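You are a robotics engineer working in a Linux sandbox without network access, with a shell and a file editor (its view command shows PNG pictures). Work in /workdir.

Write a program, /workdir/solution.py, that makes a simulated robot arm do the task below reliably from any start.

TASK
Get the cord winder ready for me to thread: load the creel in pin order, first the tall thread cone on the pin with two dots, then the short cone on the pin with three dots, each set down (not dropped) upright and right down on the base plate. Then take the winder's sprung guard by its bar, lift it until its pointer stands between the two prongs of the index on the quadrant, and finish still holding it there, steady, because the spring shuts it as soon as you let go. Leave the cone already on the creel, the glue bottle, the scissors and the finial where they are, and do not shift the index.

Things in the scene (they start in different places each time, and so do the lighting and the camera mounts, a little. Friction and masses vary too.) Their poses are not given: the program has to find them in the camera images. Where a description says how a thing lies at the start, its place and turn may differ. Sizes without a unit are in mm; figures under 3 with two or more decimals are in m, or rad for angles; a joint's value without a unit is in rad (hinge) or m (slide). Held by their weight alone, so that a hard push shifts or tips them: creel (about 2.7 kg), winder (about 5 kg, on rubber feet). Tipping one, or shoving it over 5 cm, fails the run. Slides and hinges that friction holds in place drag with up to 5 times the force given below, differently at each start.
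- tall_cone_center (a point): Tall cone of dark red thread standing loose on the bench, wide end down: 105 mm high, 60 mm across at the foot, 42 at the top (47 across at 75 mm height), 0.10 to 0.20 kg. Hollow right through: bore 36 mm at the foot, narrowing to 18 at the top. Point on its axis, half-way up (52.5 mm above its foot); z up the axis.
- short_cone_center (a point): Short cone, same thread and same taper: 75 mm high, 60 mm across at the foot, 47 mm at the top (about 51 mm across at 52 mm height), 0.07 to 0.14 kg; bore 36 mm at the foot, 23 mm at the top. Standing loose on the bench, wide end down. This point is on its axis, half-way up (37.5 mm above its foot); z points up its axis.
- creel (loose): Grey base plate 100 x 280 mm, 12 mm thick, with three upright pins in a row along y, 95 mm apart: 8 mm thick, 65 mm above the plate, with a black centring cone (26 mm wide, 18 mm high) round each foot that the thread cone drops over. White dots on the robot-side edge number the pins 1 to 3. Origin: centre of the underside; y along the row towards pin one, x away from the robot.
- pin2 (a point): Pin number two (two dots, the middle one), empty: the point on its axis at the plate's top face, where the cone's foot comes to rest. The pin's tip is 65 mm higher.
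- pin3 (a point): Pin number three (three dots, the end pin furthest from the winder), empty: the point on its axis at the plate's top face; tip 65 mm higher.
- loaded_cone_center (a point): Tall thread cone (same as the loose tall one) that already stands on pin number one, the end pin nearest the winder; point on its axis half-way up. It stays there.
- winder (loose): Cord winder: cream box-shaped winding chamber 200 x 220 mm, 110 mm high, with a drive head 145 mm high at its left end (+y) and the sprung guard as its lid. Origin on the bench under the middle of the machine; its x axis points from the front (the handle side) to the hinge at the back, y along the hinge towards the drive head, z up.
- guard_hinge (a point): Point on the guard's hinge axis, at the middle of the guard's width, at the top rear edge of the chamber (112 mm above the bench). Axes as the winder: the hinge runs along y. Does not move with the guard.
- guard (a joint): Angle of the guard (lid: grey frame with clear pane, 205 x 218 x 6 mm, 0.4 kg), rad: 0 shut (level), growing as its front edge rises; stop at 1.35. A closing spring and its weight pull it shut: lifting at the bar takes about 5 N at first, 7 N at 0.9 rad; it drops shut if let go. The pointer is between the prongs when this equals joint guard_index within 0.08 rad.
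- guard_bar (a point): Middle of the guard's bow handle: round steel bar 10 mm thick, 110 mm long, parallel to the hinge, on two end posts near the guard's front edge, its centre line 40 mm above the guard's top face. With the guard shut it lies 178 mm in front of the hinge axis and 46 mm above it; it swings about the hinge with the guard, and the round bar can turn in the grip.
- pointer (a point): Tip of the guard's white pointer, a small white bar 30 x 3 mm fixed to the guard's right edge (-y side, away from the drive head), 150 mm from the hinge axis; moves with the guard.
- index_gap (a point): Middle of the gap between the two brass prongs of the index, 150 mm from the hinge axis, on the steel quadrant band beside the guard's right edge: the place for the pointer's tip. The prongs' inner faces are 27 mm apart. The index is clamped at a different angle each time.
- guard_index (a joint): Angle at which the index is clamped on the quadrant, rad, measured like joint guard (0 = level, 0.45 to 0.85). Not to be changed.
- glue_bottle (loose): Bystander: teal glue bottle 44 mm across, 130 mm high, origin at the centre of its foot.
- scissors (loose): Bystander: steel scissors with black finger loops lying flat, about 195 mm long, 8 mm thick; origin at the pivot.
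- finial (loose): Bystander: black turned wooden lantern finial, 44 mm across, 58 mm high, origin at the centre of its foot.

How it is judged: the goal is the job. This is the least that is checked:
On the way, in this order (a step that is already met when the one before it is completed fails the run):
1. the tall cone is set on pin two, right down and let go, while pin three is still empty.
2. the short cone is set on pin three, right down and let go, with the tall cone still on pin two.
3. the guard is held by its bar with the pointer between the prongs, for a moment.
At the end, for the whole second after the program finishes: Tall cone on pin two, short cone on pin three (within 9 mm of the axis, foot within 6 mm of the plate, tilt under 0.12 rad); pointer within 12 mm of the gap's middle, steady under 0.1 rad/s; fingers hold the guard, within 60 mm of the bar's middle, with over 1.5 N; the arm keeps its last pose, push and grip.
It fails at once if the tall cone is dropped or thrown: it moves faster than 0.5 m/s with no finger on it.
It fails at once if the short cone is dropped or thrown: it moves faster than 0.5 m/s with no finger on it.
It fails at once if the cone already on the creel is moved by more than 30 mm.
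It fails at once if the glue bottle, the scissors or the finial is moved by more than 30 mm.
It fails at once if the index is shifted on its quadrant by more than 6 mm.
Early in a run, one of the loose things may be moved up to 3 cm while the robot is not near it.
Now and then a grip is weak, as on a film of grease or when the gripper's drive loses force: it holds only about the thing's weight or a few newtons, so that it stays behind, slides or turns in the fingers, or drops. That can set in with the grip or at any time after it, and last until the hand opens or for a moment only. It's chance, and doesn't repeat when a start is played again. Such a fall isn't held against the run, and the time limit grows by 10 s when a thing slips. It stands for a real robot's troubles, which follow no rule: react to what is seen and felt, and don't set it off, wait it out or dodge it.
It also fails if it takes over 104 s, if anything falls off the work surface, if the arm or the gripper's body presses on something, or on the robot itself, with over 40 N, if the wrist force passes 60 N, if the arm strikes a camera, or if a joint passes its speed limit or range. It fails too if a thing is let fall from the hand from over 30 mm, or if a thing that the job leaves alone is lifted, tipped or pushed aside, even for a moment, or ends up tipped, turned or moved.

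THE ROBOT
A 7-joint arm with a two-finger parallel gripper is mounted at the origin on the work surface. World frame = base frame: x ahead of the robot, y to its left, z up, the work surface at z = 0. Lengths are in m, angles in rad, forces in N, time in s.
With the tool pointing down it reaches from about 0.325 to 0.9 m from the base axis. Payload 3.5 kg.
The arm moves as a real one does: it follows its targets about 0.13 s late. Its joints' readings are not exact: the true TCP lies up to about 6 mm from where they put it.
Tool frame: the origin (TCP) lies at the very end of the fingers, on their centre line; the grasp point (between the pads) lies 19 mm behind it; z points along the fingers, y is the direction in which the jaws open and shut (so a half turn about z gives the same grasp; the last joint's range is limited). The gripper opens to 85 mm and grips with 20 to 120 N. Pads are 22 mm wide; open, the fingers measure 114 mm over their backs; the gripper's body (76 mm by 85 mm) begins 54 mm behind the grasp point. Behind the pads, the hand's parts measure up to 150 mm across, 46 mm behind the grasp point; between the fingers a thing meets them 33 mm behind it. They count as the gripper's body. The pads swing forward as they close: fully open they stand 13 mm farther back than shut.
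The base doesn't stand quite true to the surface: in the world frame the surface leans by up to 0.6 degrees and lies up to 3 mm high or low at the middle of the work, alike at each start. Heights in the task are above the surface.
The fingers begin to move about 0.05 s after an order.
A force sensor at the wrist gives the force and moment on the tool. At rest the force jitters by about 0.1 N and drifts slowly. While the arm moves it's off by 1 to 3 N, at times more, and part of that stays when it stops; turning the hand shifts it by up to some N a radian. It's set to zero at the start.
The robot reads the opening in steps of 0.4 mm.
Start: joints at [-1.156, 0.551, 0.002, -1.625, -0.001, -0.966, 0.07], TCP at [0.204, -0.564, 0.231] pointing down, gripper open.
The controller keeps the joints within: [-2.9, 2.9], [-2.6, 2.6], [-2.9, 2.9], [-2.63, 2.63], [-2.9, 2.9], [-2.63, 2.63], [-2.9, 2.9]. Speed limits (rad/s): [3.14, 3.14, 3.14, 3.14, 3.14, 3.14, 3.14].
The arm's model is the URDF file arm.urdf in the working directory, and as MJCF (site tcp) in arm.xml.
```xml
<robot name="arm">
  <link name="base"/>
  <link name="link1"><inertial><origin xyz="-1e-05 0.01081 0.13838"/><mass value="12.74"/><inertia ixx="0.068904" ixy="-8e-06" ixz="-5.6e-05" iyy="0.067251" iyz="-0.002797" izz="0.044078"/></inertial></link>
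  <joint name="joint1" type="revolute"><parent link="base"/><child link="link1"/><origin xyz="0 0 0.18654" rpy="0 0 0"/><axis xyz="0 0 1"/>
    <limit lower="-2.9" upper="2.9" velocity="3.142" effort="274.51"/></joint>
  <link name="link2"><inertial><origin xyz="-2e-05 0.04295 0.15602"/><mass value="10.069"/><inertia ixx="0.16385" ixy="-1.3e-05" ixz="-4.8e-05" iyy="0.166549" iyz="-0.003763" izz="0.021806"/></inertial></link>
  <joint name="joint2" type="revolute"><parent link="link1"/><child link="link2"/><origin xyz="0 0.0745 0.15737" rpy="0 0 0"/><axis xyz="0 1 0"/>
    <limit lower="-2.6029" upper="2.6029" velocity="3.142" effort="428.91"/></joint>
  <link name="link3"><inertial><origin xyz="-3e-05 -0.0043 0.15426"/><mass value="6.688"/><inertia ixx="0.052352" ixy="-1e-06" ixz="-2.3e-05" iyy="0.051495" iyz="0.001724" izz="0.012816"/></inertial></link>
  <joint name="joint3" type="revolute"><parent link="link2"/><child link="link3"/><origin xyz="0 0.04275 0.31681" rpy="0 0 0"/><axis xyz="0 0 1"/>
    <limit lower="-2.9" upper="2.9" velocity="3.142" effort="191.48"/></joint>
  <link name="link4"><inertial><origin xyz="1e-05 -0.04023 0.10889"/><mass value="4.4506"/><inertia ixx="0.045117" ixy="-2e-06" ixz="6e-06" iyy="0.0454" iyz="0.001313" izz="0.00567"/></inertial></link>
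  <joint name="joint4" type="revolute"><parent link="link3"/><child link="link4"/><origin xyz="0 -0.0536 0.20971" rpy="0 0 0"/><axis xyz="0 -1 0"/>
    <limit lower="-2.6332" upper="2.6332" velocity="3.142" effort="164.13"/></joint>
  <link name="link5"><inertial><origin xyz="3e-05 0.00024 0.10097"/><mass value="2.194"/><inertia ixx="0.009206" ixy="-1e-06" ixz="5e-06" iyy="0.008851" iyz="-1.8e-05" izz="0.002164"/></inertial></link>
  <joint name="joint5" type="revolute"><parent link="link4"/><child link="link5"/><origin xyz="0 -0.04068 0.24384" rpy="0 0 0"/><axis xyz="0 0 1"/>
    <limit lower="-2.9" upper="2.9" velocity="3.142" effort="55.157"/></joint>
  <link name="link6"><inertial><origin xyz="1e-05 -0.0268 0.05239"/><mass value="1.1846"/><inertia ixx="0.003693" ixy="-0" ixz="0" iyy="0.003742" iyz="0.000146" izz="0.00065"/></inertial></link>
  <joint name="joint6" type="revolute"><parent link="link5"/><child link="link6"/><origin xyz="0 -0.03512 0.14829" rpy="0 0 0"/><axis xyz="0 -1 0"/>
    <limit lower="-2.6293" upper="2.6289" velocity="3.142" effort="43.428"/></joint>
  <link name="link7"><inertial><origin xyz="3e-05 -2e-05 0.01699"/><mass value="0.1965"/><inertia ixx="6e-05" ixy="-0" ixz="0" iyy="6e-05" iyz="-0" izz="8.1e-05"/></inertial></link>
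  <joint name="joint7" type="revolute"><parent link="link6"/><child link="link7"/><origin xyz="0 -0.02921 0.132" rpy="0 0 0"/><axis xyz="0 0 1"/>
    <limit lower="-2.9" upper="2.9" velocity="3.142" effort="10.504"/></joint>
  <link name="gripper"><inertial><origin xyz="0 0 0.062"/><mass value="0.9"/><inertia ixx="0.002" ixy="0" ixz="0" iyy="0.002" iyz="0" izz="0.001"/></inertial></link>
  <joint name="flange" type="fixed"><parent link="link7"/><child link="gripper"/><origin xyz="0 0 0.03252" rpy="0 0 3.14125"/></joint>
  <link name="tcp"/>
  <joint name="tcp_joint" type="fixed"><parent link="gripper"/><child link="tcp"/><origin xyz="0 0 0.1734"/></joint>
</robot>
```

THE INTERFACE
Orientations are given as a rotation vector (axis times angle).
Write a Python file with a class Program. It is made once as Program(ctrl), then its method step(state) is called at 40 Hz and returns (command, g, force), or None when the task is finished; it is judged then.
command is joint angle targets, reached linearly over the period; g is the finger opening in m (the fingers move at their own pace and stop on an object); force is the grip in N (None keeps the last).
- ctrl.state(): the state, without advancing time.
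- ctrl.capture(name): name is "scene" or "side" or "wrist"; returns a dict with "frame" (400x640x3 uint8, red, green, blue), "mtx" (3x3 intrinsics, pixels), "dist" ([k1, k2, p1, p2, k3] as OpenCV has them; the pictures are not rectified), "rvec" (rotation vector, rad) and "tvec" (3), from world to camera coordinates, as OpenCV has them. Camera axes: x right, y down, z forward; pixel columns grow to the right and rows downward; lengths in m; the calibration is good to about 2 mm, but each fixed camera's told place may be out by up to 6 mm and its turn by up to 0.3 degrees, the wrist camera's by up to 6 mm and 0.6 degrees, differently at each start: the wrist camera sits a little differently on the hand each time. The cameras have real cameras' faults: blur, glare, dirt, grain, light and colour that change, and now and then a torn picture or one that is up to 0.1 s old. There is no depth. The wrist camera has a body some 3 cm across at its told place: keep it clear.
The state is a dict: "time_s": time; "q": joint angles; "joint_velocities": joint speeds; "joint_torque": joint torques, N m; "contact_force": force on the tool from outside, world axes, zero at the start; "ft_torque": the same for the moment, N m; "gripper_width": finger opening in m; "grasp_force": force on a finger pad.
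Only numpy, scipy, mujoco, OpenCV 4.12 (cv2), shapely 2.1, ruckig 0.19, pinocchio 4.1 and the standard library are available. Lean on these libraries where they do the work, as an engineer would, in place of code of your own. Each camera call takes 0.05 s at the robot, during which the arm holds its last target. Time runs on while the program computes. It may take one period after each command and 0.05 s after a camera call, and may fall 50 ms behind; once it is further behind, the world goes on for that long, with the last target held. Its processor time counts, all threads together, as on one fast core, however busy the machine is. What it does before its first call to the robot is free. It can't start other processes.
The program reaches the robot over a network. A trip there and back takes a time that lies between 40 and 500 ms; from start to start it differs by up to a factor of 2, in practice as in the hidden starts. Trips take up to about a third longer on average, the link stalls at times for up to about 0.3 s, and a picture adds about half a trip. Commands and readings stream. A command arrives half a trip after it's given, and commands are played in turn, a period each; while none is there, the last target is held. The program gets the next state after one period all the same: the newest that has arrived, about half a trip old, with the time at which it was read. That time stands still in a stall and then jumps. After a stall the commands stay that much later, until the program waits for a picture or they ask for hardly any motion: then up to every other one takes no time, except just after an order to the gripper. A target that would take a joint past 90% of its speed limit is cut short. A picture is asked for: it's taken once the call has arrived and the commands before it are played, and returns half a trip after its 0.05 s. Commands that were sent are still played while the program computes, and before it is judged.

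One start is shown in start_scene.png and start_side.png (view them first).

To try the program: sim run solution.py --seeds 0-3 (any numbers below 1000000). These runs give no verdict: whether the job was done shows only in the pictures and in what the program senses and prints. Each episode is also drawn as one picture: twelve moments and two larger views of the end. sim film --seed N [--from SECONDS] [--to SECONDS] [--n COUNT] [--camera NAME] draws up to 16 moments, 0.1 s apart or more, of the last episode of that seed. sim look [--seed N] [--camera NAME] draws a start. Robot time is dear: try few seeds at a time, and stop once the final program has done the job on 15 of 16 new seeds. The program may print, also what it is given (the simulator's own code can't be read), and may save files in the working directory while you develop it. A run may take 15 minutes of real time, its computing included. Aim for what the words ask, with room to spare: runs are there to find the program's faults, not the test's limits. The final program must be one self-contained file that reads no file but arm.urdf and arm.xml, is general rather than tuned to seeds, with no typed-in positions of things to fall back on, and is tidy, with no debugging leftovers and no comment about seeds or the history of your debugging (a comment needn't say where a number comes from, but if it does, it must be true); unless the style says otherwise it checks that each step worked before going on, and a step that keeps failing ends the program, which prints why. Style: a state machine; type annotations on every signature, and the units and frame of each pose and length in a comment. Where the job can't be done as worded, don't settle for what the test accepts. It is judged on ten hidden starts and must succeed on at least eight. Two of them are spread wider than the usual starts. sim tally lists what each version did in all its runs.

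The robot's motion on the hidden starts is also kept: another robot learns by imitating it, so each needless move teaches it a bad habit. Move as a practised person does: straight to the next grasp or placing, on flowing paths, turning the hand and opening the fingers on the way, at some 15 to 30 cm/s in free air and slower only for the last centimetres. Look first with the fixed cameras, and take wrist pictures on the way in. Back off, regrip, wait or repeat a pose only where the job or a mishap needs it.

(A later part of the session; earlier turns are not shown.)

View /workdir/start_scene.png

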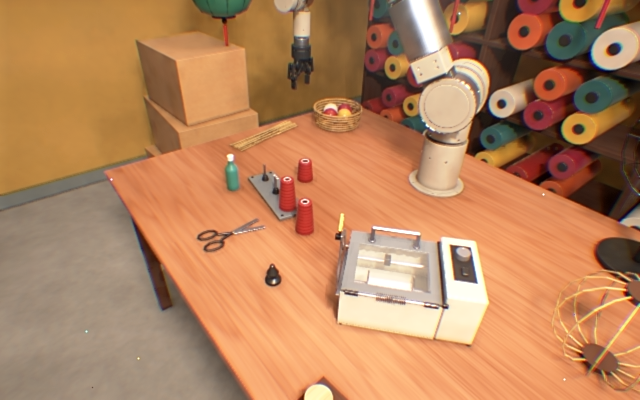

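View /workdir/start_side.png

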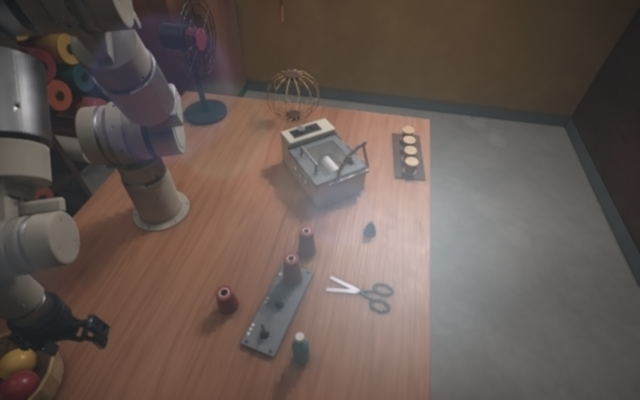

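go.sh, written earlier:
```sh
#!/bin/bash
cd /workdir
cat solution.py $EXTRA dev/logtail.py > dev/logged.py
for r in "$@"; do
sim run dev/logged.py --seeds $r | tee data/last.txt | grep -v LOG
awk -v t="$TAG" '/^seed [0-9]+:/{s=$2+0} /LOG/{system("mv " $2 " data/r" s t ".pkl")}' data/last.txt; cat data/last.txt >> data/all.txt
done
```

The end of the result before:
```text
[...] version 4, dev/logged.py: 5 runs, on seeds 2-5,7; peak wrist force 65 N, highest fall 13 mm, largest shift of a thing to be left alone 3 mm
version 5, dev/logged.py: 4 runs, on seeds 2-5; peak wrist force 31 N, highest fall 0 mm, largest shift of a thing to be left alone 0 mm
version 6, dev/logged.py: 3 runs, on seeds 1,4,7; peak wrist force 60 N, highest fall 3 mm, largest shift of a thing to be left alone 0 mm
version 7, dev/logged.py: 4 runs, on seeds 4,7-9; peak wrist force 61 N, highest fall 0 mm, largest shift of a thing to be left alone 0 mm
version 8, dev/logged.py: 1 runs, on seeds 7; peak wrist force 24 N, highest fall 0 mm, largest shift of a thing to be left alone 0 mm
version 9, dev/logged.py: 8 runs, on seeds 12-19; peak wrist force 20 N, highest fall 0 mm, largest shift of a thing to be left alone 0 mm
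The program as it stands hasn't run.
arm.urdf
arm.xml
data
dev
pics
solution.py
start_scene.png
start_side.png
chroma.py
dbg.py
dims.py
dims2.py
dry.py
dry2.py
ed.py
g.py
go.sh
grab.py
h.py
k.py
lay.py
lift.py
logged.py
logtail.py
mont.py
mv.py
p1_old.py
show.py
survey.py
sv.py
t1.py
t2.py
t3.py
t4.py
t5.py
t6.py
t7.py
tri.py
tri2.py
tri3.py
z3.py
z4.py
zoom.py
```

```bash
cd /workdir && export OMP_NUM_THREADS=1 OPENBLAS_NUM_THREADS=1; python dev/lift.py 12 15 18 2>&1 | head -70; awk '/^seed 12: ran/{f=1} f' data/all.txt | grep -E "^seed .*ran|winder_edges|grip 0.00|check|mount"; cat dev/show.py
```

```text
12
  25.27 ang -0.000 dr 1.2 dy -0.0 Frad 0.0 Ftan 0.0 Fy 0.0
  25.43 ang -0.002 dr 2.4 dy -0.0 Frad -1.9 Ftan 1.7 Fy 1.9
  25.62 ang -0.002 dr 2.4 dy -0.0 Frad -2.5 Ftan 1.7 Fy 2.2
  25.79 ang -0.002 dr 2.4 dy 0.0 Frad -4.1 Ftan -0.4 Fy 1.0
  25.92 ang 0.022 dr 2.5 dy 0.0 Frad -8.8 Ftan -6.5 Fy -0.4
  26.13 ang 0.137 dr 2.4 dy -0.2 Frad -7.2 Ftan -6.1 Fy -2.5
  26.32 ang 0.261 dr 2.5 dy -0.4 Frad -6.7 Ftan -4.5 Fy -0.4
  26.48 ang 0.376 dr 2.7 dy -0.5 Frad -5.3 Ftan -4.1 Fy -1.5
  26.67 ang 0.501 dr 2.9 dy -0.7 Frad -3.3 Ftan -2.3 Fy -1.9
  26.83 ang 0.613 dr 3.2 dy -0.9 Frad -0.4 Ftan -0.9 Fy -2.0
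  27.02 ang 0.697 dr 3.4 dy -1.0 Frad 0.6 Ftan -0.6 Fy -1.5
  27.66 ang 0.721 dr 3.5 dy -1.1 Frad -0.6 Ftan -1.4 Fy -1.2
  27.83 ang 0.721 dr 3.5 dy -1.1 Frad -0.5 Ftan -1.4 Fy -1.1
15
  24.99 ang -0.005 dr 4.1 dy 0.2 Frad 0.0 Ftan 0.0 Fy 0.0
  25.17 ang -0.006 dr 4.1 dy 0.2 Frad -3.4 Ftan 2.0 Fy -0.3
  25.32 ang -0.005 dr 4.1 dy 0.2 Frad -4.6 Ftan 1.1 Fy 0.7
  25.50 ang -0.004 dr 4.2 dy 0.2 Frad -7.4 Ftan -3.5 Fy -1.6
  25.66 ang 0.046 dr 4.3 dy 0.2 Frad -11.0 Ftan -9.5 Fy -1.8
  25.87 ang 0.185 dr 4.4 dy 0.1 Frad -9.5 Ftan -7.1 Fy -0.4
  25.96 ang 0.247 dr 4.5 dy 0.0 Frad -8.9 Ftan -6.6 Fy -1.1
  26.22 ang 0.412 dr 4.7 dy -0.2 Frad -3.7 Ftan -3.8 Fy -0.0
  26.36 ang 0.474 dr 4.9 dy -0.2 Frad -4.5 Ftan -2.8 Fy -0.9
  26.56 ang 0.544 dr 5.0 dy -0.3 Frad -0.2 Ftan -1.4 Fy 0.4
  27.08 ang 0.553 dr 5.1 dy -0.3 Frad -1.9 Ftan -1.6 Fy -0.2
  27.28 ang 0.553 dr 5.1 dy -0.3 Frad -1.9 Ftan -1.6 Fy -0.2
  27.44 ang 0.553 dr 5.1 dy -0.3 Frad -1.9 Ftan -1.5 Fy -0.2
  27.61 ang 0.554 dr 5.1 dy -0.3 Frad -2.4 Ftan -2.0 Fy -0.2
  27.80 ang 0.567 dr 5.1 dy -0.3 Frad -1.2 Ftan -1.3 Fy 0.6
  27.98 ang 0.581 dr 5.1 dy -0.3 Frad 0.1 Ftan -1.2 Fy 0.6
  28.64 ang 0.582 dr 5.1 dy -0.3 Frad -0.3 Ftan -1.3 Fy 0.4
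18
  26.36 ang 0.002 dr -0.4 dy 0.4 Frad 0.0 Ftan 0.0 Fy 0.0
  26.55 ang 0.003 dr -0.8 dy 0.4 Frad -2.3 Ftan -0.2 Fy 0.4
  26.68 ang 0.003 dr -0.8 dy 0.4 Frad -2.4 Ftan 0.2 Fy 0.4
  26.88 ang 0.003 dr -0.8 dy 0.3 Frad -4.5 Ftan -0.2 Fy 0.9
  27.04 ang 0.023 dr -0.6 dy 0.3 Frad -9.9 Ftan -7.0 Fy 1.0
  27.24 ang 0.142 dr -0.6 dy 0.2 Frad -11.4 Ftan -8.4 Fy 1.5
  27.43 ang 0.269 dr -0.3 dy 0.1 Frad -12.8 Ftan -6.9 Fy 0.9
  27.61 ang 0.390 dr 0.1 dy 0.1 Frad -12.2 Ftan -6.3 Fy -0.3
  27.77 ang 0.475 dr 0.4 dy 0.0 Frad -8.7 Ftan -6.4 Fy 0.3
  29.05 ang 0.530 dr 0.5 dy -0.1 Frad -3.8 Ftan -7.4 Fy 0.6
  29.73 ang 0.531 dr 0.4 dy -0.1 Frad -1.5 Ftan -7.4 Fy 0.5
  29.90 ang 0.531 dr 0.4 dy -0.1 Frad -1.6 Ftan -7.3 Fy 0.4
seed 12: ran (30.29 s, 1.18 s of it while the program computed)
       mount [ 0.0028 -0.0023 -0.001 ] 0.72
       refit winder_edges [0.542  0.2567 0.0064] [ 4.6 -6.6  6.4] 1.138 [ 0.004 -0.002  1.   ] 0.8
       grip 0.008664 31.8 [-1.4 -8.7  5. ]
       check 0.744 index 0.72 0.59 0.24 guard 0.726 0.28 0.15 [ -1.7 -11.3   3.6] 0.008664
seed 13: ran (32.97 s, 1.08 s of it while the program computed)
       mount [ 0.0049 -0.0056 -0.0011] 0.74
       refit winder_edges [0.5499 0.2298 0.0049] [ 6.7 -9.8  4.9] 0.863 [0.004 0.006 1.   ] 0.83
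       grip 0.008664 31.5 [-1.7 -3.   3. ]
       check 0.575 index 0.552 0.68 0.28 guard 0.575 0.35 0.19 [-0.3 -8.7 -4. ] 0.008664
seed 14: ran (31.42 s, 0.97 s of it while the program computed)
       mount [ 0.0015 -0.0013  0.0029] 0.74
       refit winder_edges [0.521  0.3442 0.0012] [-1.1 -4.2  1.2] 1.462 [0.006 0.003 1.   ] 0.88
       grip 0.008664 31.3 [-0.3 -0.3  0.4]
       check 0.656 index 0.63 0.7 0.3 guard 0.638 0.29 0.15 [ 5.8 -6.4 -5.1] 0.008664
seed 15: ran (30.88 s, 1.54 s of it while the program computed)
       mount [ 0.0039  0.0031 -0.0005] 0.68
       refit winder_edges [0.5455 0.3515 0.0039] [ 3.5 -5.2  3.9] 1.167 [0.009 0.005 1.   ] 0.64
       grip 0.008664 31.7 [ -2.9 -10.9   8. ]
       check 0.588 index 0.564 0.76 0.3 guard 0.534 0.29 0.15 [ -7.  -13.1   5.5] 0.008664
       check 0.618 index 0.564 1.16 0.46 guard 0.57 0.29 0.15 [ -6.9 -13.6   6.2] 0.008664
seed 16: ran (27.38 s, 1.04 s of it while the program computed)
       mount [0.0019 0.0011 0.0054] 0.72
       refit winder_edges [ 0.5285  0.1466 -0.0006] [-11.8  -6.7  -0.6] 0.929 [0.009 0.003 1.   ] 0.87
       grip 0.008664 31.2 [ 1.7  1.2 -0.4]
       check 0.869 index 0.834 0.52 0.23 guard 0.827 0.33 0.15 [-4.1 -9.8  3.3] 0.008664
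seed 17: ran (28.52 s, 1.43 s of it while the program computed)
       mount [ 0.001  -0.0009  0.0001] 0.78
       refit winder_edges [0.5032 0.1905 0.005 ] [ 1.2 -8.   5. ] 1.019 [0.006 0.009 1.   ] 0.89
       grip 0.008664 31.6 [-1.6 -5.4  3.6]
       check 0.531 index 0.51 0.7 0.2 guard 0.519 0.33 0.19 [ -1.3 -10.3  -0.6] 0.008664
seed 18: ran (32.42 s, 1.25 s of it while the program computed)
       mount [ 0.0026 -0.0009  0.0056] 0.76
       refit winder_edges [0.4667 0.3377 0.001 ] [ -1.6 -12.1   1. ] 0.868 [ 0.004 -0.002  1.   ] 0.9
       grip 0.008664 31.3 [ 0.8  0.3 -0.6]
       check 0.531 index 0.504 0.7 0.28 guard 0.519 0.3 0.17 [  1.    0.  -10.6] 0.008664
       check 0.531 index 0.504 1.03 0.43 guard 0.525 0.3 0.16 [-1.  -1.9 -8.9] 0.008664
       check 0.531 index 0.504 1.36 0.59 guard 0.525 0.32 0.17 [-3.2 -3.2 -7. ] 0.008664
seed 19: ran (30.69 s, 1.33 s of it while the program computed)
       mount [0.0013 0.0032 0.0022] 0.74
       refit winder_edges [ 0.5411  0.2945 -0.0006] [-0.1 -6.7 -0.6] 0.838 [-0.005  0.001  1.   ] 0.83
       grip 0.008664 31.1 [ 2.7  3.  -2.3]
       check 0.5 index 0.48 0.57 0.23 guard 0.482 0.31 0.21 [  6.9   1.8 -14.3] 0.008664
import sys,pickle;sys.path.insert(0,'.')
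from solution import *
np.set_printoptions(precision=4,suppress=True,linewidth=170)
arm=Arm()
def load(n): return pickle.load(open(f'data/r{n}.pkl','rb'))
def trace(n,t0,t1,k=2):
    for st,r in load(n)[0][::k]:
        if t0<=st['time_s']<=t1: print(f"{st['time_s']:.2f}",(arm.tool(r[0]).p*1e3).round(1),(arm.tool(st['q']).p*1e3).round(1),st['contact_force'].round(1),round(r[1]*1e3,1),round(st['gripper_width']*1e3,1),round(st['grasp_force'],1))
def wrist(ns,out='pics/z1.png',names=('wrist',),skip=1):
    ims=[(255*(s[1]['frame']/255.)**(.6 if s[0]=='wrist' else 1)).astype(np.uint8)[:,(130 if s[0]=='wrist' else 140):(510 if s[0]=='wrist' else 520)] for n in ns for s in [x for x in load(n)[1] if x[0] in names][skip:]]
    while len(ims)%6: ims.append(ims[0]*0)
    cv2.imwrite(out,np.vstack([np.hstack(ims[i:i+6]) for i in range(0,len(ims),6)])[...,::-1])
```

```bash
cd /workdir && cp solution.py dev/v9.py && cat dev/ed.py dev/lay.py && python - <<'E'
import sys;sys.path.insert(0,'dev')
from ed import Ed
e=Ed()
# failure counting
e.r('''    def failed(self, what: str, then: Step) -> Step:
        """Count a failure and name the state that deals with it, or give up."""
        print(f"         {what}")
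        self.failures[what] = self.failures.get(what, 0) + 1
        if self.failures[what] >= TRIES:
            raise GiveUp(f"{what}, {TRIES} times")
        return then
''','''    def count_failure(self, what: str) -> None:
        """Report a failure; give up if it keeps happening."""
        print(f"         {what}")
        self.failures[what] += 1
        if self.failures[what] >= TRIES:
            raise GiveUp(f"{what}, {TRIES} times")

    def failed(self, what: str, then: Step) -> Step:
        """Count a failure and name the state that deals with it."""
        self.count_failure(what)
        return then
''')
e.r("self.failures: dict[str, int] = {}","self.failures: Counter[str] = Counter()")
e.r("self.failures.get(NO_WINDER, 0)","self.failures[NO_WINDER]  # m, for a wider view")
e.r("from collections.abc import","from collections import Counter\nfrom collections.abc import")
e.r('''        bumped = self.bump_test()
        arrived = yield from self.follow(self.carry_path(goal),
                                         trouble=lambda: self.cone_lost() or bumped())
        yield from self.settle()
        if not arrived and not self.cone_lost():
            yield from self.withdraw(0.04)
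            self.failed(f"the {self.cone.name} met something on its way", Step.CARRY)
            return (yield from self.carry_to(goal))
        return not self.cone_lost()
''','''        while True:
            bumped = self.bump_test()
            arrived = yield from self.follow(self.carry_path(goal),
                                             trouble=lambda: self.cone_lost() or bumped())
            yield from self.settle()
            if arrived or self.cone_lost():
                return not self.cone_lost()
            yield from self.withdraw(0.04)
            self.count_failure(f"the {self.cone.name} met something on its way")
''')
e.r('''self.failed("the creel is not clear in the wrist picture", Step.CARRY)''','''self.count_failure("the creel is not clear in the wrist picture")''')
# bar
e.r('''        return Pose(bar - UP * PAD_BACK, pointing_down(winder.yaw - np.pi / 2))''',
'''        return Pose(bar + self.bar_shift - UP * PAD_BACK, pointing_down(winder.yaw - np.pi / 2))''')
e.r('''        self.angle = 0.0                 # rad''','''        self.bar_shift = np.zeros(3)     # m, from where the bar was seen to where it is felt
        self.angle = 0.0                 # rad''')
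e.r('''        self.angle, self.aim = 0.0, self.index * (1 + SAG)
''','''        jaws = self.target.r[:, 1]  # closing has drawn the hand this way, onto the bar's middle
        self.bar_shift = jaws * (jaws @ (self.tool.p - self.target.p))
        self.angle, self.aim = 0.0, self.index * (1 + SAG)
''')
e.r('''        higher = 0.03 *''','''        self.bar_shift = np.zeros(3)
        higher = 0.03 *''')
e.r('''        arc = [self.bar_pose(a) for a in np.linspace(self.angle, self.aim, 30)]
''','''        arc = [self.bar_pose(a) for a in np.linspace(self.angle, self.aim, 30)]
        offset = self.target.p - arc[0].p  # m, taken up over the first third of the arc
        arc = [Pose(pose.p + offset * max(0.0, 1 - i / 10), pose.r) for i, pose in enumerate(arc)]
''')
e.r('''        view, winder, before = self.wrist_view(), self.scene.winder.pose, self.force
''','''        view, winder = self.wrist_view(), self.scene.winder.pose
''')
e.r("angles = np.r_[0.0, self.angle + np.arange(-0.24, 0.08, 0.006)]","angles = self.angle + np.arange(-0.24, 0.08, 0.006)")
e.r('''        moved = yield from self.wait(
            0.3, lambda: self.bar_lost() or np.linalg.norm(self.force - before) > 3.0)
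        if self.bar_lost() or guard == 0.0:
''','''        yield self.order()  # for readings as new as the picture
        tcp, force = self.tool.p, self.force
        moved = yield from self.wait(0.3, lambda: (
            self.bar_lost() or np.linalg.norm(self.tool.p - tcp) > 0.0015
            or np.linalg.norm(self.force - force) > 4.0))
        if self.bar_lost():
''')
# types
e.r('''Command = tuple[Array, float, float]  # joint targets (rad), opening (m), grip (N)
''','''Command = tuple[Array, float, float]  # joint targets (rad), opening (m), grip (N)
Box = tuple[Sequence[float], Sequence[float]]  # low and high corner (mm)
''')
e.r("boxes: Iterable[Sequence[Sequence[float]]]","boxes: Iterable[Box]")
e.r("self.hand: tuple[Pose, list] | None = None  # tool pose and the boxes (mm) that block the view","self.hand: tuple[Pose, list[Box]] | None = None  # tool pose, and its boxes that block the view")
e.r("| None = None) -> list:","| None = None) -> list[Box]:")
e.r("def boxes(self, opening: float) -> list:\n","def boxes(self, opening: float) -> list[Box]:\n        \"\"\"Boxes (mm, tool frame) round the hand at opening (m) and what it holds.\"\"\"\n")
e.r("boxes: Sequence, obstacles: Array) -> Array","boxes: Sequence[Box], obstacles: Array) -> Array")
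e.r("def transit(start: Pose, end: Pose, boxes: Sequence, obstacles: Array, leave: Array) -> list[Pose]:","def transit(start: Pose, end: Pose, boxes: Sequence[Box], obstacles: Array,\n            leave: Array) -> list[Pose]:")
e.r("def balls(centres: Sequence, radius","def balls(centres: Sequence[Array] | Array, radius")
e.w()
E
cat > dev/gslip.py <<'E'

_Plain = Program
class Program(_Plain):
    """Staged mishap: let the bar go once, part of the way up."""
    n = 0
    def step(s, st):
        r = super().step(st)
        if r is not None and not s.jobs and s.opening == 0 and s.aim and s.n < 14 and s.target.p[2] > s.bar_pose(0.3).p[2]:
            s.n += 1
            return r[0], 0.018, r[2]
        return r
E
export OMP_NUM_THREADS=1 OPENBLAS_NUM_THREADS=1; EXTRA=dev/gslip.py TAG=g dev/go.sh 15-15 | grep -vE "refit (edges|creel)|held|touch"
```

```text
class Ed:
    def __init__(s,f='/workdir/solution.py'): s.f=f;s.s=open(f).read()
    def r(s,a,b,n=1):
        assert s.s.count(a)>=1 and (n==0 or s.s.count(a)==n),(s.s.count(a),a);s.s=s.s.replace(a,b)
    def between(s,a,b,new):
        i=s.s.index(a);j=s.s.index(b,i);s.s=s.s[:i]+new+s.s[j:]
    def w(s): open(s.f,'w').write(s.s)


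_P0 = Program
class Program(_P0):
    """dev only: lays a cone on its side first, then hands over to the recovery"""
    laid = False
    def reach_cone(self):
        which = SHORT if self.scene.winder.pose.yaw > 0.74 else TALL
        if self.laid or self.cone is not which:
            return (yield from super().reach_cone())
        self.laid = True
        yield from super().reach_cone()
        foot = self.loose.pose.p; b = np.arctan2(foot[1], foot[0]); obs = self.scene.obstacles(but=self.loose)
        best = None
        for az in b + np.array([-1.5, -1.2, -.9, 1.5, 1.2, .9]):
            h = np.array([np.cos(az), np.sin(az), 0]); ax = np.cross(UP, h)
            for yaw in (az, az + np.pi):
                R = turn(ax * .8) @ pointing_down(yaw)
                g = Pose(foot + UP * (self.cone.height * MM - .02) + R[:, 2] * .015, R)
                c = self.room_at(g) + .02 * (R[2, 0] < 0) + .2 * np.isfinite(self.effort(self.path_to(backed(g, .08), .085)))
                if best is None or c > best[0]: best = c, g, ax
        _, g, ax = best
        yield from self.reach(backed(g, .08), .085)
        yield from self.move_in(g, .04)
        yield from self.close_fingers(60., .03, .07)
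        self.held = g.inverse() @ self.loose.pose
        old = self.loose.pose
        R = turn(-ax * (np.pi / 2 + .0855)); axis = R @ UP
        for spot in sorted(bench_points(.04), key=lambda p: np.linalg.norm(p - foot)):
          if KDTree(obs[:, :2]).query(spot[:2])[0] < .1 or not .42 < np.linalg.norm(spot) < .62: continue
          for sw in (0.6, -.6, 0, 1.2, -1.2):
            r = turn(UP * sw) @ R @ g.r
            seat = Pose(self.cone.lying(self.scene.floor(spot), np.arctan2(axis[1], axis[0]) + sw).p - r @ self.held.p, r)
            above = Pose(seat.p + UP * .06, r)
            if self.room_at(seat) > .012 and self.effort(self.carry_path(above) + curve(above, [], seat)) < 3: break
          else: continue
          break
        else: raise GiveUp('dev: no spot')
        yield from self.carry_to(above)
        yield from self.lower(seat, .025, .01)
        print('LAID', (seat @ self.held).p.round(3), (seat @ self.held).r[:, 2].round(2))
        yield from self.release()
        yield from self.follow(curve(self.target, [], backed(self.target, .08)), .15)
        yield from self.follow(curve(self.target, [self.target.p + UP * .1], Pose((self.target.p + self.pin) / 2 * (1, 1, 0) + UP * .2, pointing_down(-1.6))))
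        return Step.FIND_CONE
seed 15: ran (30.74 s, 1.12 s of it while the program computed)
  peaks (forces smoothed over 0.04 s; joint_speed as a share of its limit): {'wrist_N': 27.09, 'joint_speed': 0.35}
  printed:
      0.0 s  SURVEY
       mount [ 0.0039  0.0031 -0.0005] 0.68
       survey 0.76 0.73 [[1.03, 1.27], [0.58, 0.65]] [ 0.383 -0.399  0.   ] [ 0.446 -0.105  0.   ] [ 0.619 -0.215  0.   ] [0.542 0.357 0.   ] 1.17
      0.0 s  REACH_CONE
      4.0 s  GRASP_CONE
       grip 0.04693 31.6 [ 0.4 -1.5  6.8]
      5.9 s  CARRY
      8.1 s  SET_DOWN
     11.1 s  REACH_CONE
     13.0 s  GRASP_CONE
       grip 0.051984 31.5 [-0.4 -0.6 10.9]
     14.8 s  CARRY
     16.8 s  SET_DOWN
     19.6 s  REACH_BAR
       refit winder_edges [0.5456 0.3517 0.0035] [ 3.6 -5.   3.5] 1.167 [0.008 0.005 1.   ] 0.65
       index 0.564 0.33 0.12
     22.9 s  GRASP_BAR
       grip 0.008664 31.7 [ -2.8 -11.5   8.4]
     24.8 s  LIFT_GUARD
     26.3 s  CHECK_POINTER
       check 0.588 index 0.564 0.74 0.28 guard 0.498 0.3 0.19 [ -9.4 -18.7  10.7] 0.008303
             the pointer is off the middle of the gap
     27.1 s  LIFT_GUARD
     27.9 s  CHECK_POINTER
       check 0.654 index 0.564 1.18 0.47 guard 0.558 0.29 0.15 [-11.9 -20.6  14.6] 0.008303
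seed 15 drawn, picture: /workdir/pics/film_41_15.png
1 run
```

```bash
cd /workdir && export OMP_NUM_THREADS=1 OPENBLAS_NUM_THREADS=1; python dev/lift.py 15g; python - <<'E'
import sys;sys.path.insert(0,'dev')
from show import *
trace('15g',23.8,26.4,3)
E
```

```text
15g
  24.69 ang -0.003 dr 3.2 dy 0.2 Frad 0.0 Ftan 0.0 Fy 0.0
  24.88 ang -0.006 dr 4.3 dy 0.1 Frad 0.4 Ftan 2.9 Fy 1.2
  25.05 ang -0.005 dr 4.3 dy 0.1 Frad -0.6 Ftan 2.5 Fy 2.0
  25.23 ang -0.002 dr 4.4 dy 0.2 Frad -5.4 Ftan -5.8 Fy -1.1
  26.12 ang 0.511 dr 10.4 dy -0.3 Frad 10.9 Ftan -3.3 Fy 2.5
  26.30 ang 0.537 dr 10.6 dy -0.4 Frad 10.8 Ftan -3.2 Fy 2.6
  26.92 ang 0.541 dr 10.7 dy -0.4 Frad 10.0 Ftan -3.6 Fy 3.0
  27.08 ang 0.541 dr 10.7 dy -0.4 Frad 10.1 Ftan -3.6 Fy 2.9
  27.28 ang 0.541 dr 10.6 dy -0.4 Frad 10.1 Ftan -3.5 Fy 2.9
  27.44 ang 0.541 dr 10.7 dy -0.4 Frad 9.9 Ftan -3.5 Fy 3.0
  27.61 ang 0.559 dr 10.8 dy -0.4 Frad 10.7 Ftan -4.5 Fy 3.0
  27.80 ang 0.595 dr 11.0 dy -0.5 Frad 14.9 Ftan -2.8 Fy 4.5
  28.38 ang 0.602 dr 11.1 dy -0.5 Frad 14.9 Ftan -3.2 Fy 4.1
  28.53 ang 0.602 dr 11.1 dy -0.5 Frad 14.9 Ftan -3.2 Fy 4.0
23.82 [516.3 280.8 166.7] [513.2 285.8 219.2] [-1.   0.3  1.7] 40.0 40.1 0.0
23.91 [516.3 280.8 156.1] [513.7 284.7 210.1] [-0.6  0.9  0.3] 40.0 40.1 0.0
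23.98 [516.3 280.8 148.8] [514.4 283.4 200.4] [-0.7  1.   1.2] 40.0 40.1 0.0
24.02 [516.3 280.8 144.6] [514.8 282.6 193.7] [-0.4  0.6  1.6] 40.0 40.1 0.0
24.11 [516.3 280.8 143.2] [515.7 281.2 178.7] [ 0.3 -0.4  0.5] 40.0 40.1 0.0
24.18 [516.3 280.8 143.1] [515.8 280.9 166.8] [ 0.1 -1.3 -0. ] 40.0 40.1 0.0
24.26 [516.3 280.8 143.1] [515.4 280.7 156.1] [-0.9 -0.  -1.1] 0.0 40.1 0.0
24.35 [516.3 280.8 143.1] [515.3 280.5 147.4] [-0.9  0.5 -0.2] 0.0 40.1 0.0
24.43 [516.3 280.8 143.1] [515.6 280.8 144.2] [-0.5  0.5  0. ] 0.0 40.1 0.0
24.48 [516.3 280.8 143.1] [515.9 280.9 143.5] [-0.4 -0.1 -0.2] 0.0 40.1 0.0
24.57 [516.3 280.8 143.1] [516.5 281.3 143.6] [-0.5  0.1  0.2] 0.0 29.2 0.0
24.66 [516.3 280.8 143.1] [515.9 280.1 143.4] [-2.  -7.6  4.5] 0.0 16.6 4.8
24.71 [516.3 280.8 143.1] [514.4 276.8 143.3] [ -6.5 -12.8   7.8] 0.0 9.4 10.5
24.80 [516.3 280.8 143.2] [514.4 276.8 143.2] [-3.8 -9.9  6.8] 0.0 8.7 31.5
24.88 [516.4 281.  145. ] [514.4 276.7 143.2] [-4.1 -9.9  8.1] 0.0 8.7 31.7
24.95 [516.8 281.9 150.7] [514.4 276.7 143.3] [-4.6 -8.9  7.2] 0.0 8.7 31.6
25.02 [517.6 283.6 159.4] [514.4 276.7 143.2] [-4.4 -9.   7.4] 0.0 8.7 31.6
25.10 [518.6 285.9 168.7] [514.4 276.8 143.2] [-4.3 -9.3  7.5] 0.0 8.7 31.6
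25.18 [519.9 288.7 177.8] [514.4 276.7 143.3] [-3.3 -8.6  5.6] 0.0 8.7 31.4
25.24 [521.7 292.9 186.4] [514.4 276.9 144.1] [ 0.  -7.1 -4.1] 0.0 8.7 30.5
25.31 [523.8 297.5 194.8] [514.8 277.6 147.3] [-0.7 -4.6 -6.1] 18.0 8.7 30.4
25.40 [525.9 302.5 202.8] [516.  280.2 156.7] [-0.9 -2.9 -6. ] 18.0 8.7 30.3
25.48 [528.3 307.9 210.6] [517.6 283.5 166.5] [-1.  -2.2 -5.9] 18.0 8.7 30.1
25.53 [530.8 313.5 217.8] [519.  286.5 174.4] [-1.8 -2.4 -6. ] 18.0 8.7 29.9
25.61 [533.  318.6 223.8] [520.8 290.6 183.6] [-1.8 -3.1 -6.8] 18.0 8.7 29.7
25.69 [534.7 322.7 228.2] [522.8 294.9 193.3] [-3.2 -6.2 -4.9] 0.0 17.7 2.8
25.76 [536.1 325.8 231.4] [524.4 298.7 200.3] [-2.8 -6.9 -3.2] 0.0 18.1 3.4
25.85 [536.9 327.6 233.1] [526.9 304.2 209.9] [-3.  -9.  -1.5] 0.0 18.1 4.6
25.93 [537.1 328.  233.6] [529.  308.8 217.1] [ -4.2 -10.6   0.9] 0.0 18.1 5.6
25.96 [537.1 328.  233.6] [529.9 310.9 220. ] [ -4.4 -11.1   1.5] 0.0 18.1 6.0
26.07 [537.1 328.  233.6] [531.3 313.7 228.7] [-10.8 -17.3   9.7] 0.0 8.3 31.8
26.15 [537.1 328.  233.6] [532.6 316.7 232.4] [-10.  -17.6  10. ] 0.0 8.3 31.8
26.23 [537.1 328.  233.6] [533.4 318.4 234.3] [-10.1 -18.9  10.1] 0.0 8.3 31.9
26.30 [537.1 328.  233.6] [533.6 319.  234.9] [ -9.4 -18.7  10.7] 0.0 8.3 32.0
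```

```bash
cd /workdir && python - <<'E'
import sys;sys.path.insert(0,'dev')
from ed import Ed
e=Ed()
e.r('''    def bump_test(self) -> Test:
        """A test for a force that is neither there now nor just the sensor's offset."""
        rest = self.force
        return lambda: bool(min(np.linalg.norm(self.force - f) for f in (rest, 0.0)) > BUMP)
''','''    def bump_test(self, limit: float = BUMP) -> Test:
        """A test for a force over limit (N) that is neither there now nor just the sensor's offset."""
        rest = self.force
        return lambda: bool(min(np.linalg.norm(self.force - f) for f in (rest, 0.0)) > limit)
''')
e.r('''TOUCH = 3.5 ''','''STRAIN = 22.0                   # N, the same while the guard is lifted
TOUCH = 3.5 ''')
e.between('''    def lift_guard(self)''','''    def check_pointer''','''    def lift_guard(self) -> Moves:
        """Swing the guard about its hinge to the angle aimed at."""
        arc = [self.bar_pose(a) for a in np.linspace(self.angle, self.aim, 30)]
        offset = self.target.p - arc[0].p  # m, taken up over the first third of the arc
        arc = [Pose(pose.p + offset * max(0.0, 1 - i / 10), pose.r) for i, pose in enumerate(arc)]
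        strained = self.bump_test(STRAIN)
        arrived = yield from self.follow(arc, 0.13, 0.05, lambda: self.bar_lost() or strained())
        yield from self.wait(0.3 if arrived else 0.6, self.bar_lost)
        if self.bar_lost():
            return (yield from self.guard_slipped())
        if not arrived or strained():
            self.feel_bar()
            return self.failed("the guard strains against the hand", Step.LIFT_GUARD)
        self.angle = self.aim
        return Step.CHECK_POINTER

    def feel_bar(self) -> None:
        """Find the guard's angle, and how far its bar has slid along the fingers.

        The jaws hold the bar on their middle, so the hand's place in plan tells the angle.
        """
        angles = np.arange(0.0, 1.2, 0.004)
        misses = self.tool.p - np.array([self.bar_pose(a).p for a in angles])
        best = np.linalg.norm(misses[:, :2], axis=1).argmin()
        self.bar_shift = self.bar_shift + UP * misses[best, 2]
        self.angle, self.aim = float(angles[best]), self.index * (1 + SAG)
        print("   felt", self.angle, self.bar_shift.round(4), self.force.round(1))  # DEV

''')
e.w()
E
cat > dev/gslip.py <<'E'

_Plain = Program
class Program(_Plain):
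    """Staged mishaps: the bar stays behind once; then it is held 12 mm nearer the fingertips."""
    n = 0
    def step(s, st):
        r = super().step(st)
        if r is not None and not s.jobs and s.opening == 0 and s.aim and s.n < 24:
            s.n += 1
            return r[0], 0.018, r[2]
        return r
    def move_in(s, grasp, depth):
        return (yield from super().move_in(backed(grasp, 0.012) if s.n else grasp, depth))
E
export OMP_NUM_THREADS=1 OPENBLAS_NUM_THREADS=1; EXTRA=dev/gslip.py TAG=g dev/go.sh 16-16 | grep -vE "refit (edges|creel)|  held|touch";  python dev/lift.py 16g
```

```text
seed 16: ran (32.27 s, 1.12 s of it while the program computed)
  peaks (forces smoothed over 0.04 s; joint_speed as a share of its limit): {'wrist_N': 40.36, 'joint_speed': 0.25}
  printed:
      0.0 s  SURVEY
       mount [0.0019 0.0011 0.0054] 0.72
       survey 0.74 0.77 [[0.9, 0.93], [0.23, 0.66]] [ 0.56  -0.153  0.   ] [ 0.482 -0.087  0.   ] [ 0.676 -0.112  0.   ] [0.54  0.153 0.   ] 0.94
      0.0 s  REACH_CONE
       neighbour [0.8 0.7 0. ] 0.62
      4.8 s  GRASP_CONE
       grip 0.046208 30.9 [-1.   0.2 -0.2]
      6.7 s  CARRY
      8.4 s  SET_DOWN
     10.6 s  REACH_CONE
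     12.4 s  GRASP_CONE
       grip 0.051984 30.7 [ 0.1 -0.1  2.6]
     14.0 s  CARRY
     16.0 s  SET_DOWN
     18.6 s  REACH_BAR
       refit winder_edges [ 0.5284  0.1466 -0.0008] [-11.8  -6.7  -0.8] 0.928 [0.01  0.003 1.   ] 0.86
       index 0.834 0.22 0.07
     21.1 s  GRASP_BAR
       grip 0.008664 31.2 [ 0.4  2.6 -0.3]
     22.8 s  LIFT_GUARD
             the bar slipped from the fingers
     24.2 s  REACH_BAR
       refit winder_edges [ 5.275e-01  1.462e-01 -3.000e-04] [-1.  -0.4  0.5] 0.931 [0.018 0.006 1.   ] 0.85
       index 0.834 0.39 0.11
     25.0 s  GRASP_BAR
       grip 0.008303 31.9 [1.  1.3 1.4]
     26.8 s  LIFT_GUARD
       felt 0.644 [0.0004 0.0005 0.0144] [-19.2 -23.9  25.8]
             the guard strains against the hand
     28.6 s  LIFT_GUARD
     29.7 s  CHECK_POINTER
       check 0.869 index 0.834 0.72 0.26 guard 0.851 0.36 0.13 [-2.1 -8.2 -1.8] 0.008303
    Done: the creel is loaded and the guard is held at the index.
seed 16 drawn, picture: /workdir/pics/film_42_16.png
1 run
16g
  22.73 ang -0.004 dr -0.6 dy 0.5 Frad 0.0 Ftan 0.0 Fy 0.0
  23.79 ang 0.354 dr 0.0 dy -0.1 Frad 0.2 Ftan -0.8 Fy -0.2
  26.80 ang 0.064 dr 3.0 dy 0.1 Frad -1.4 Ftan 1.3 Fy -0.6
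  26.98 ang 0.064 dr 3.0 dy 0.1 Frad -1.9 Ftan 1.4 Fy -0.8
  27.15 ang 0.064 dr 3.1 dy 0.1 Frad -3.4 Ftan 0.4 Fy -1.1
  27.32 ang 0.114 dr 3.8 dy 0.1 Frad -3.9 Ftan -7.1 Fy -4.1
  27.50 ang 0.223 dr 5.3 dy 0.1 Frad 4.1 Ftan -7.8 Fy -4.6
  27.68 ang 0.326 dr 6.7 dy 0.1 Frad 11.9 Ftan -8.8 Fy -4.3
  27.84 ang 0.432 dr 8.2 dy -0.0 Frad 17.5 Ftan -9.1 Fy -4.2
  28.02 ang 0.540 dr 9.8 dy -0.1 Frad 26.9 Ftan -9.7 Fy -0.9
  28.20 ang 0.654 dr 11.1 dy -0.4 Frad 37.5 Ftan -10.3 Fy 1.3
  28.38 ang 0.696 dr 9.9 dy -0.6 Frad 31.1 Ftan -10.0 Fy 1.0
  28.55 ang 0.691 dr 11.3 dy -0.7 Frad 39.0 Ftan -10.6 Fy 0.8
  28.73 ang 0.693 dr 10.9 dy -0.7 Frad 34.1 Ftan -10.1 Fy 0.3
  28.89 ang 0.692 dr 11.3 dy -0.7 Frad 37.2 Ftan -10.5 Fy 1.0
  29.07 ang 0.716 dr 12.3 dy -0.6 Frad 9.3 Ftan -9.6 Fy -1.5
  29.25 ang 0.777 dr 13.8 dy -0.5 Frad -10.2 Ftan -7.1 Fy -4.8
  29.43 ang 0.856 dr 14.7 dy -0.6 Frad 0.4 Ftan -7.9 Fy -3.0
  29.59 ang 0.882 dr 15.0 dy -0.6 Frad 1.7 Ftan -8.3 Fy -3.6
  30.07 ang 0.885 dr 15.1 dy -0.6 Frad 1.4 Ftan -7.9 Fy -3.7
  30.25 ang 0.885 dr 15.1 dy -0.6 Frad 1.4 Ftan -8.0 Fy -3.7
```

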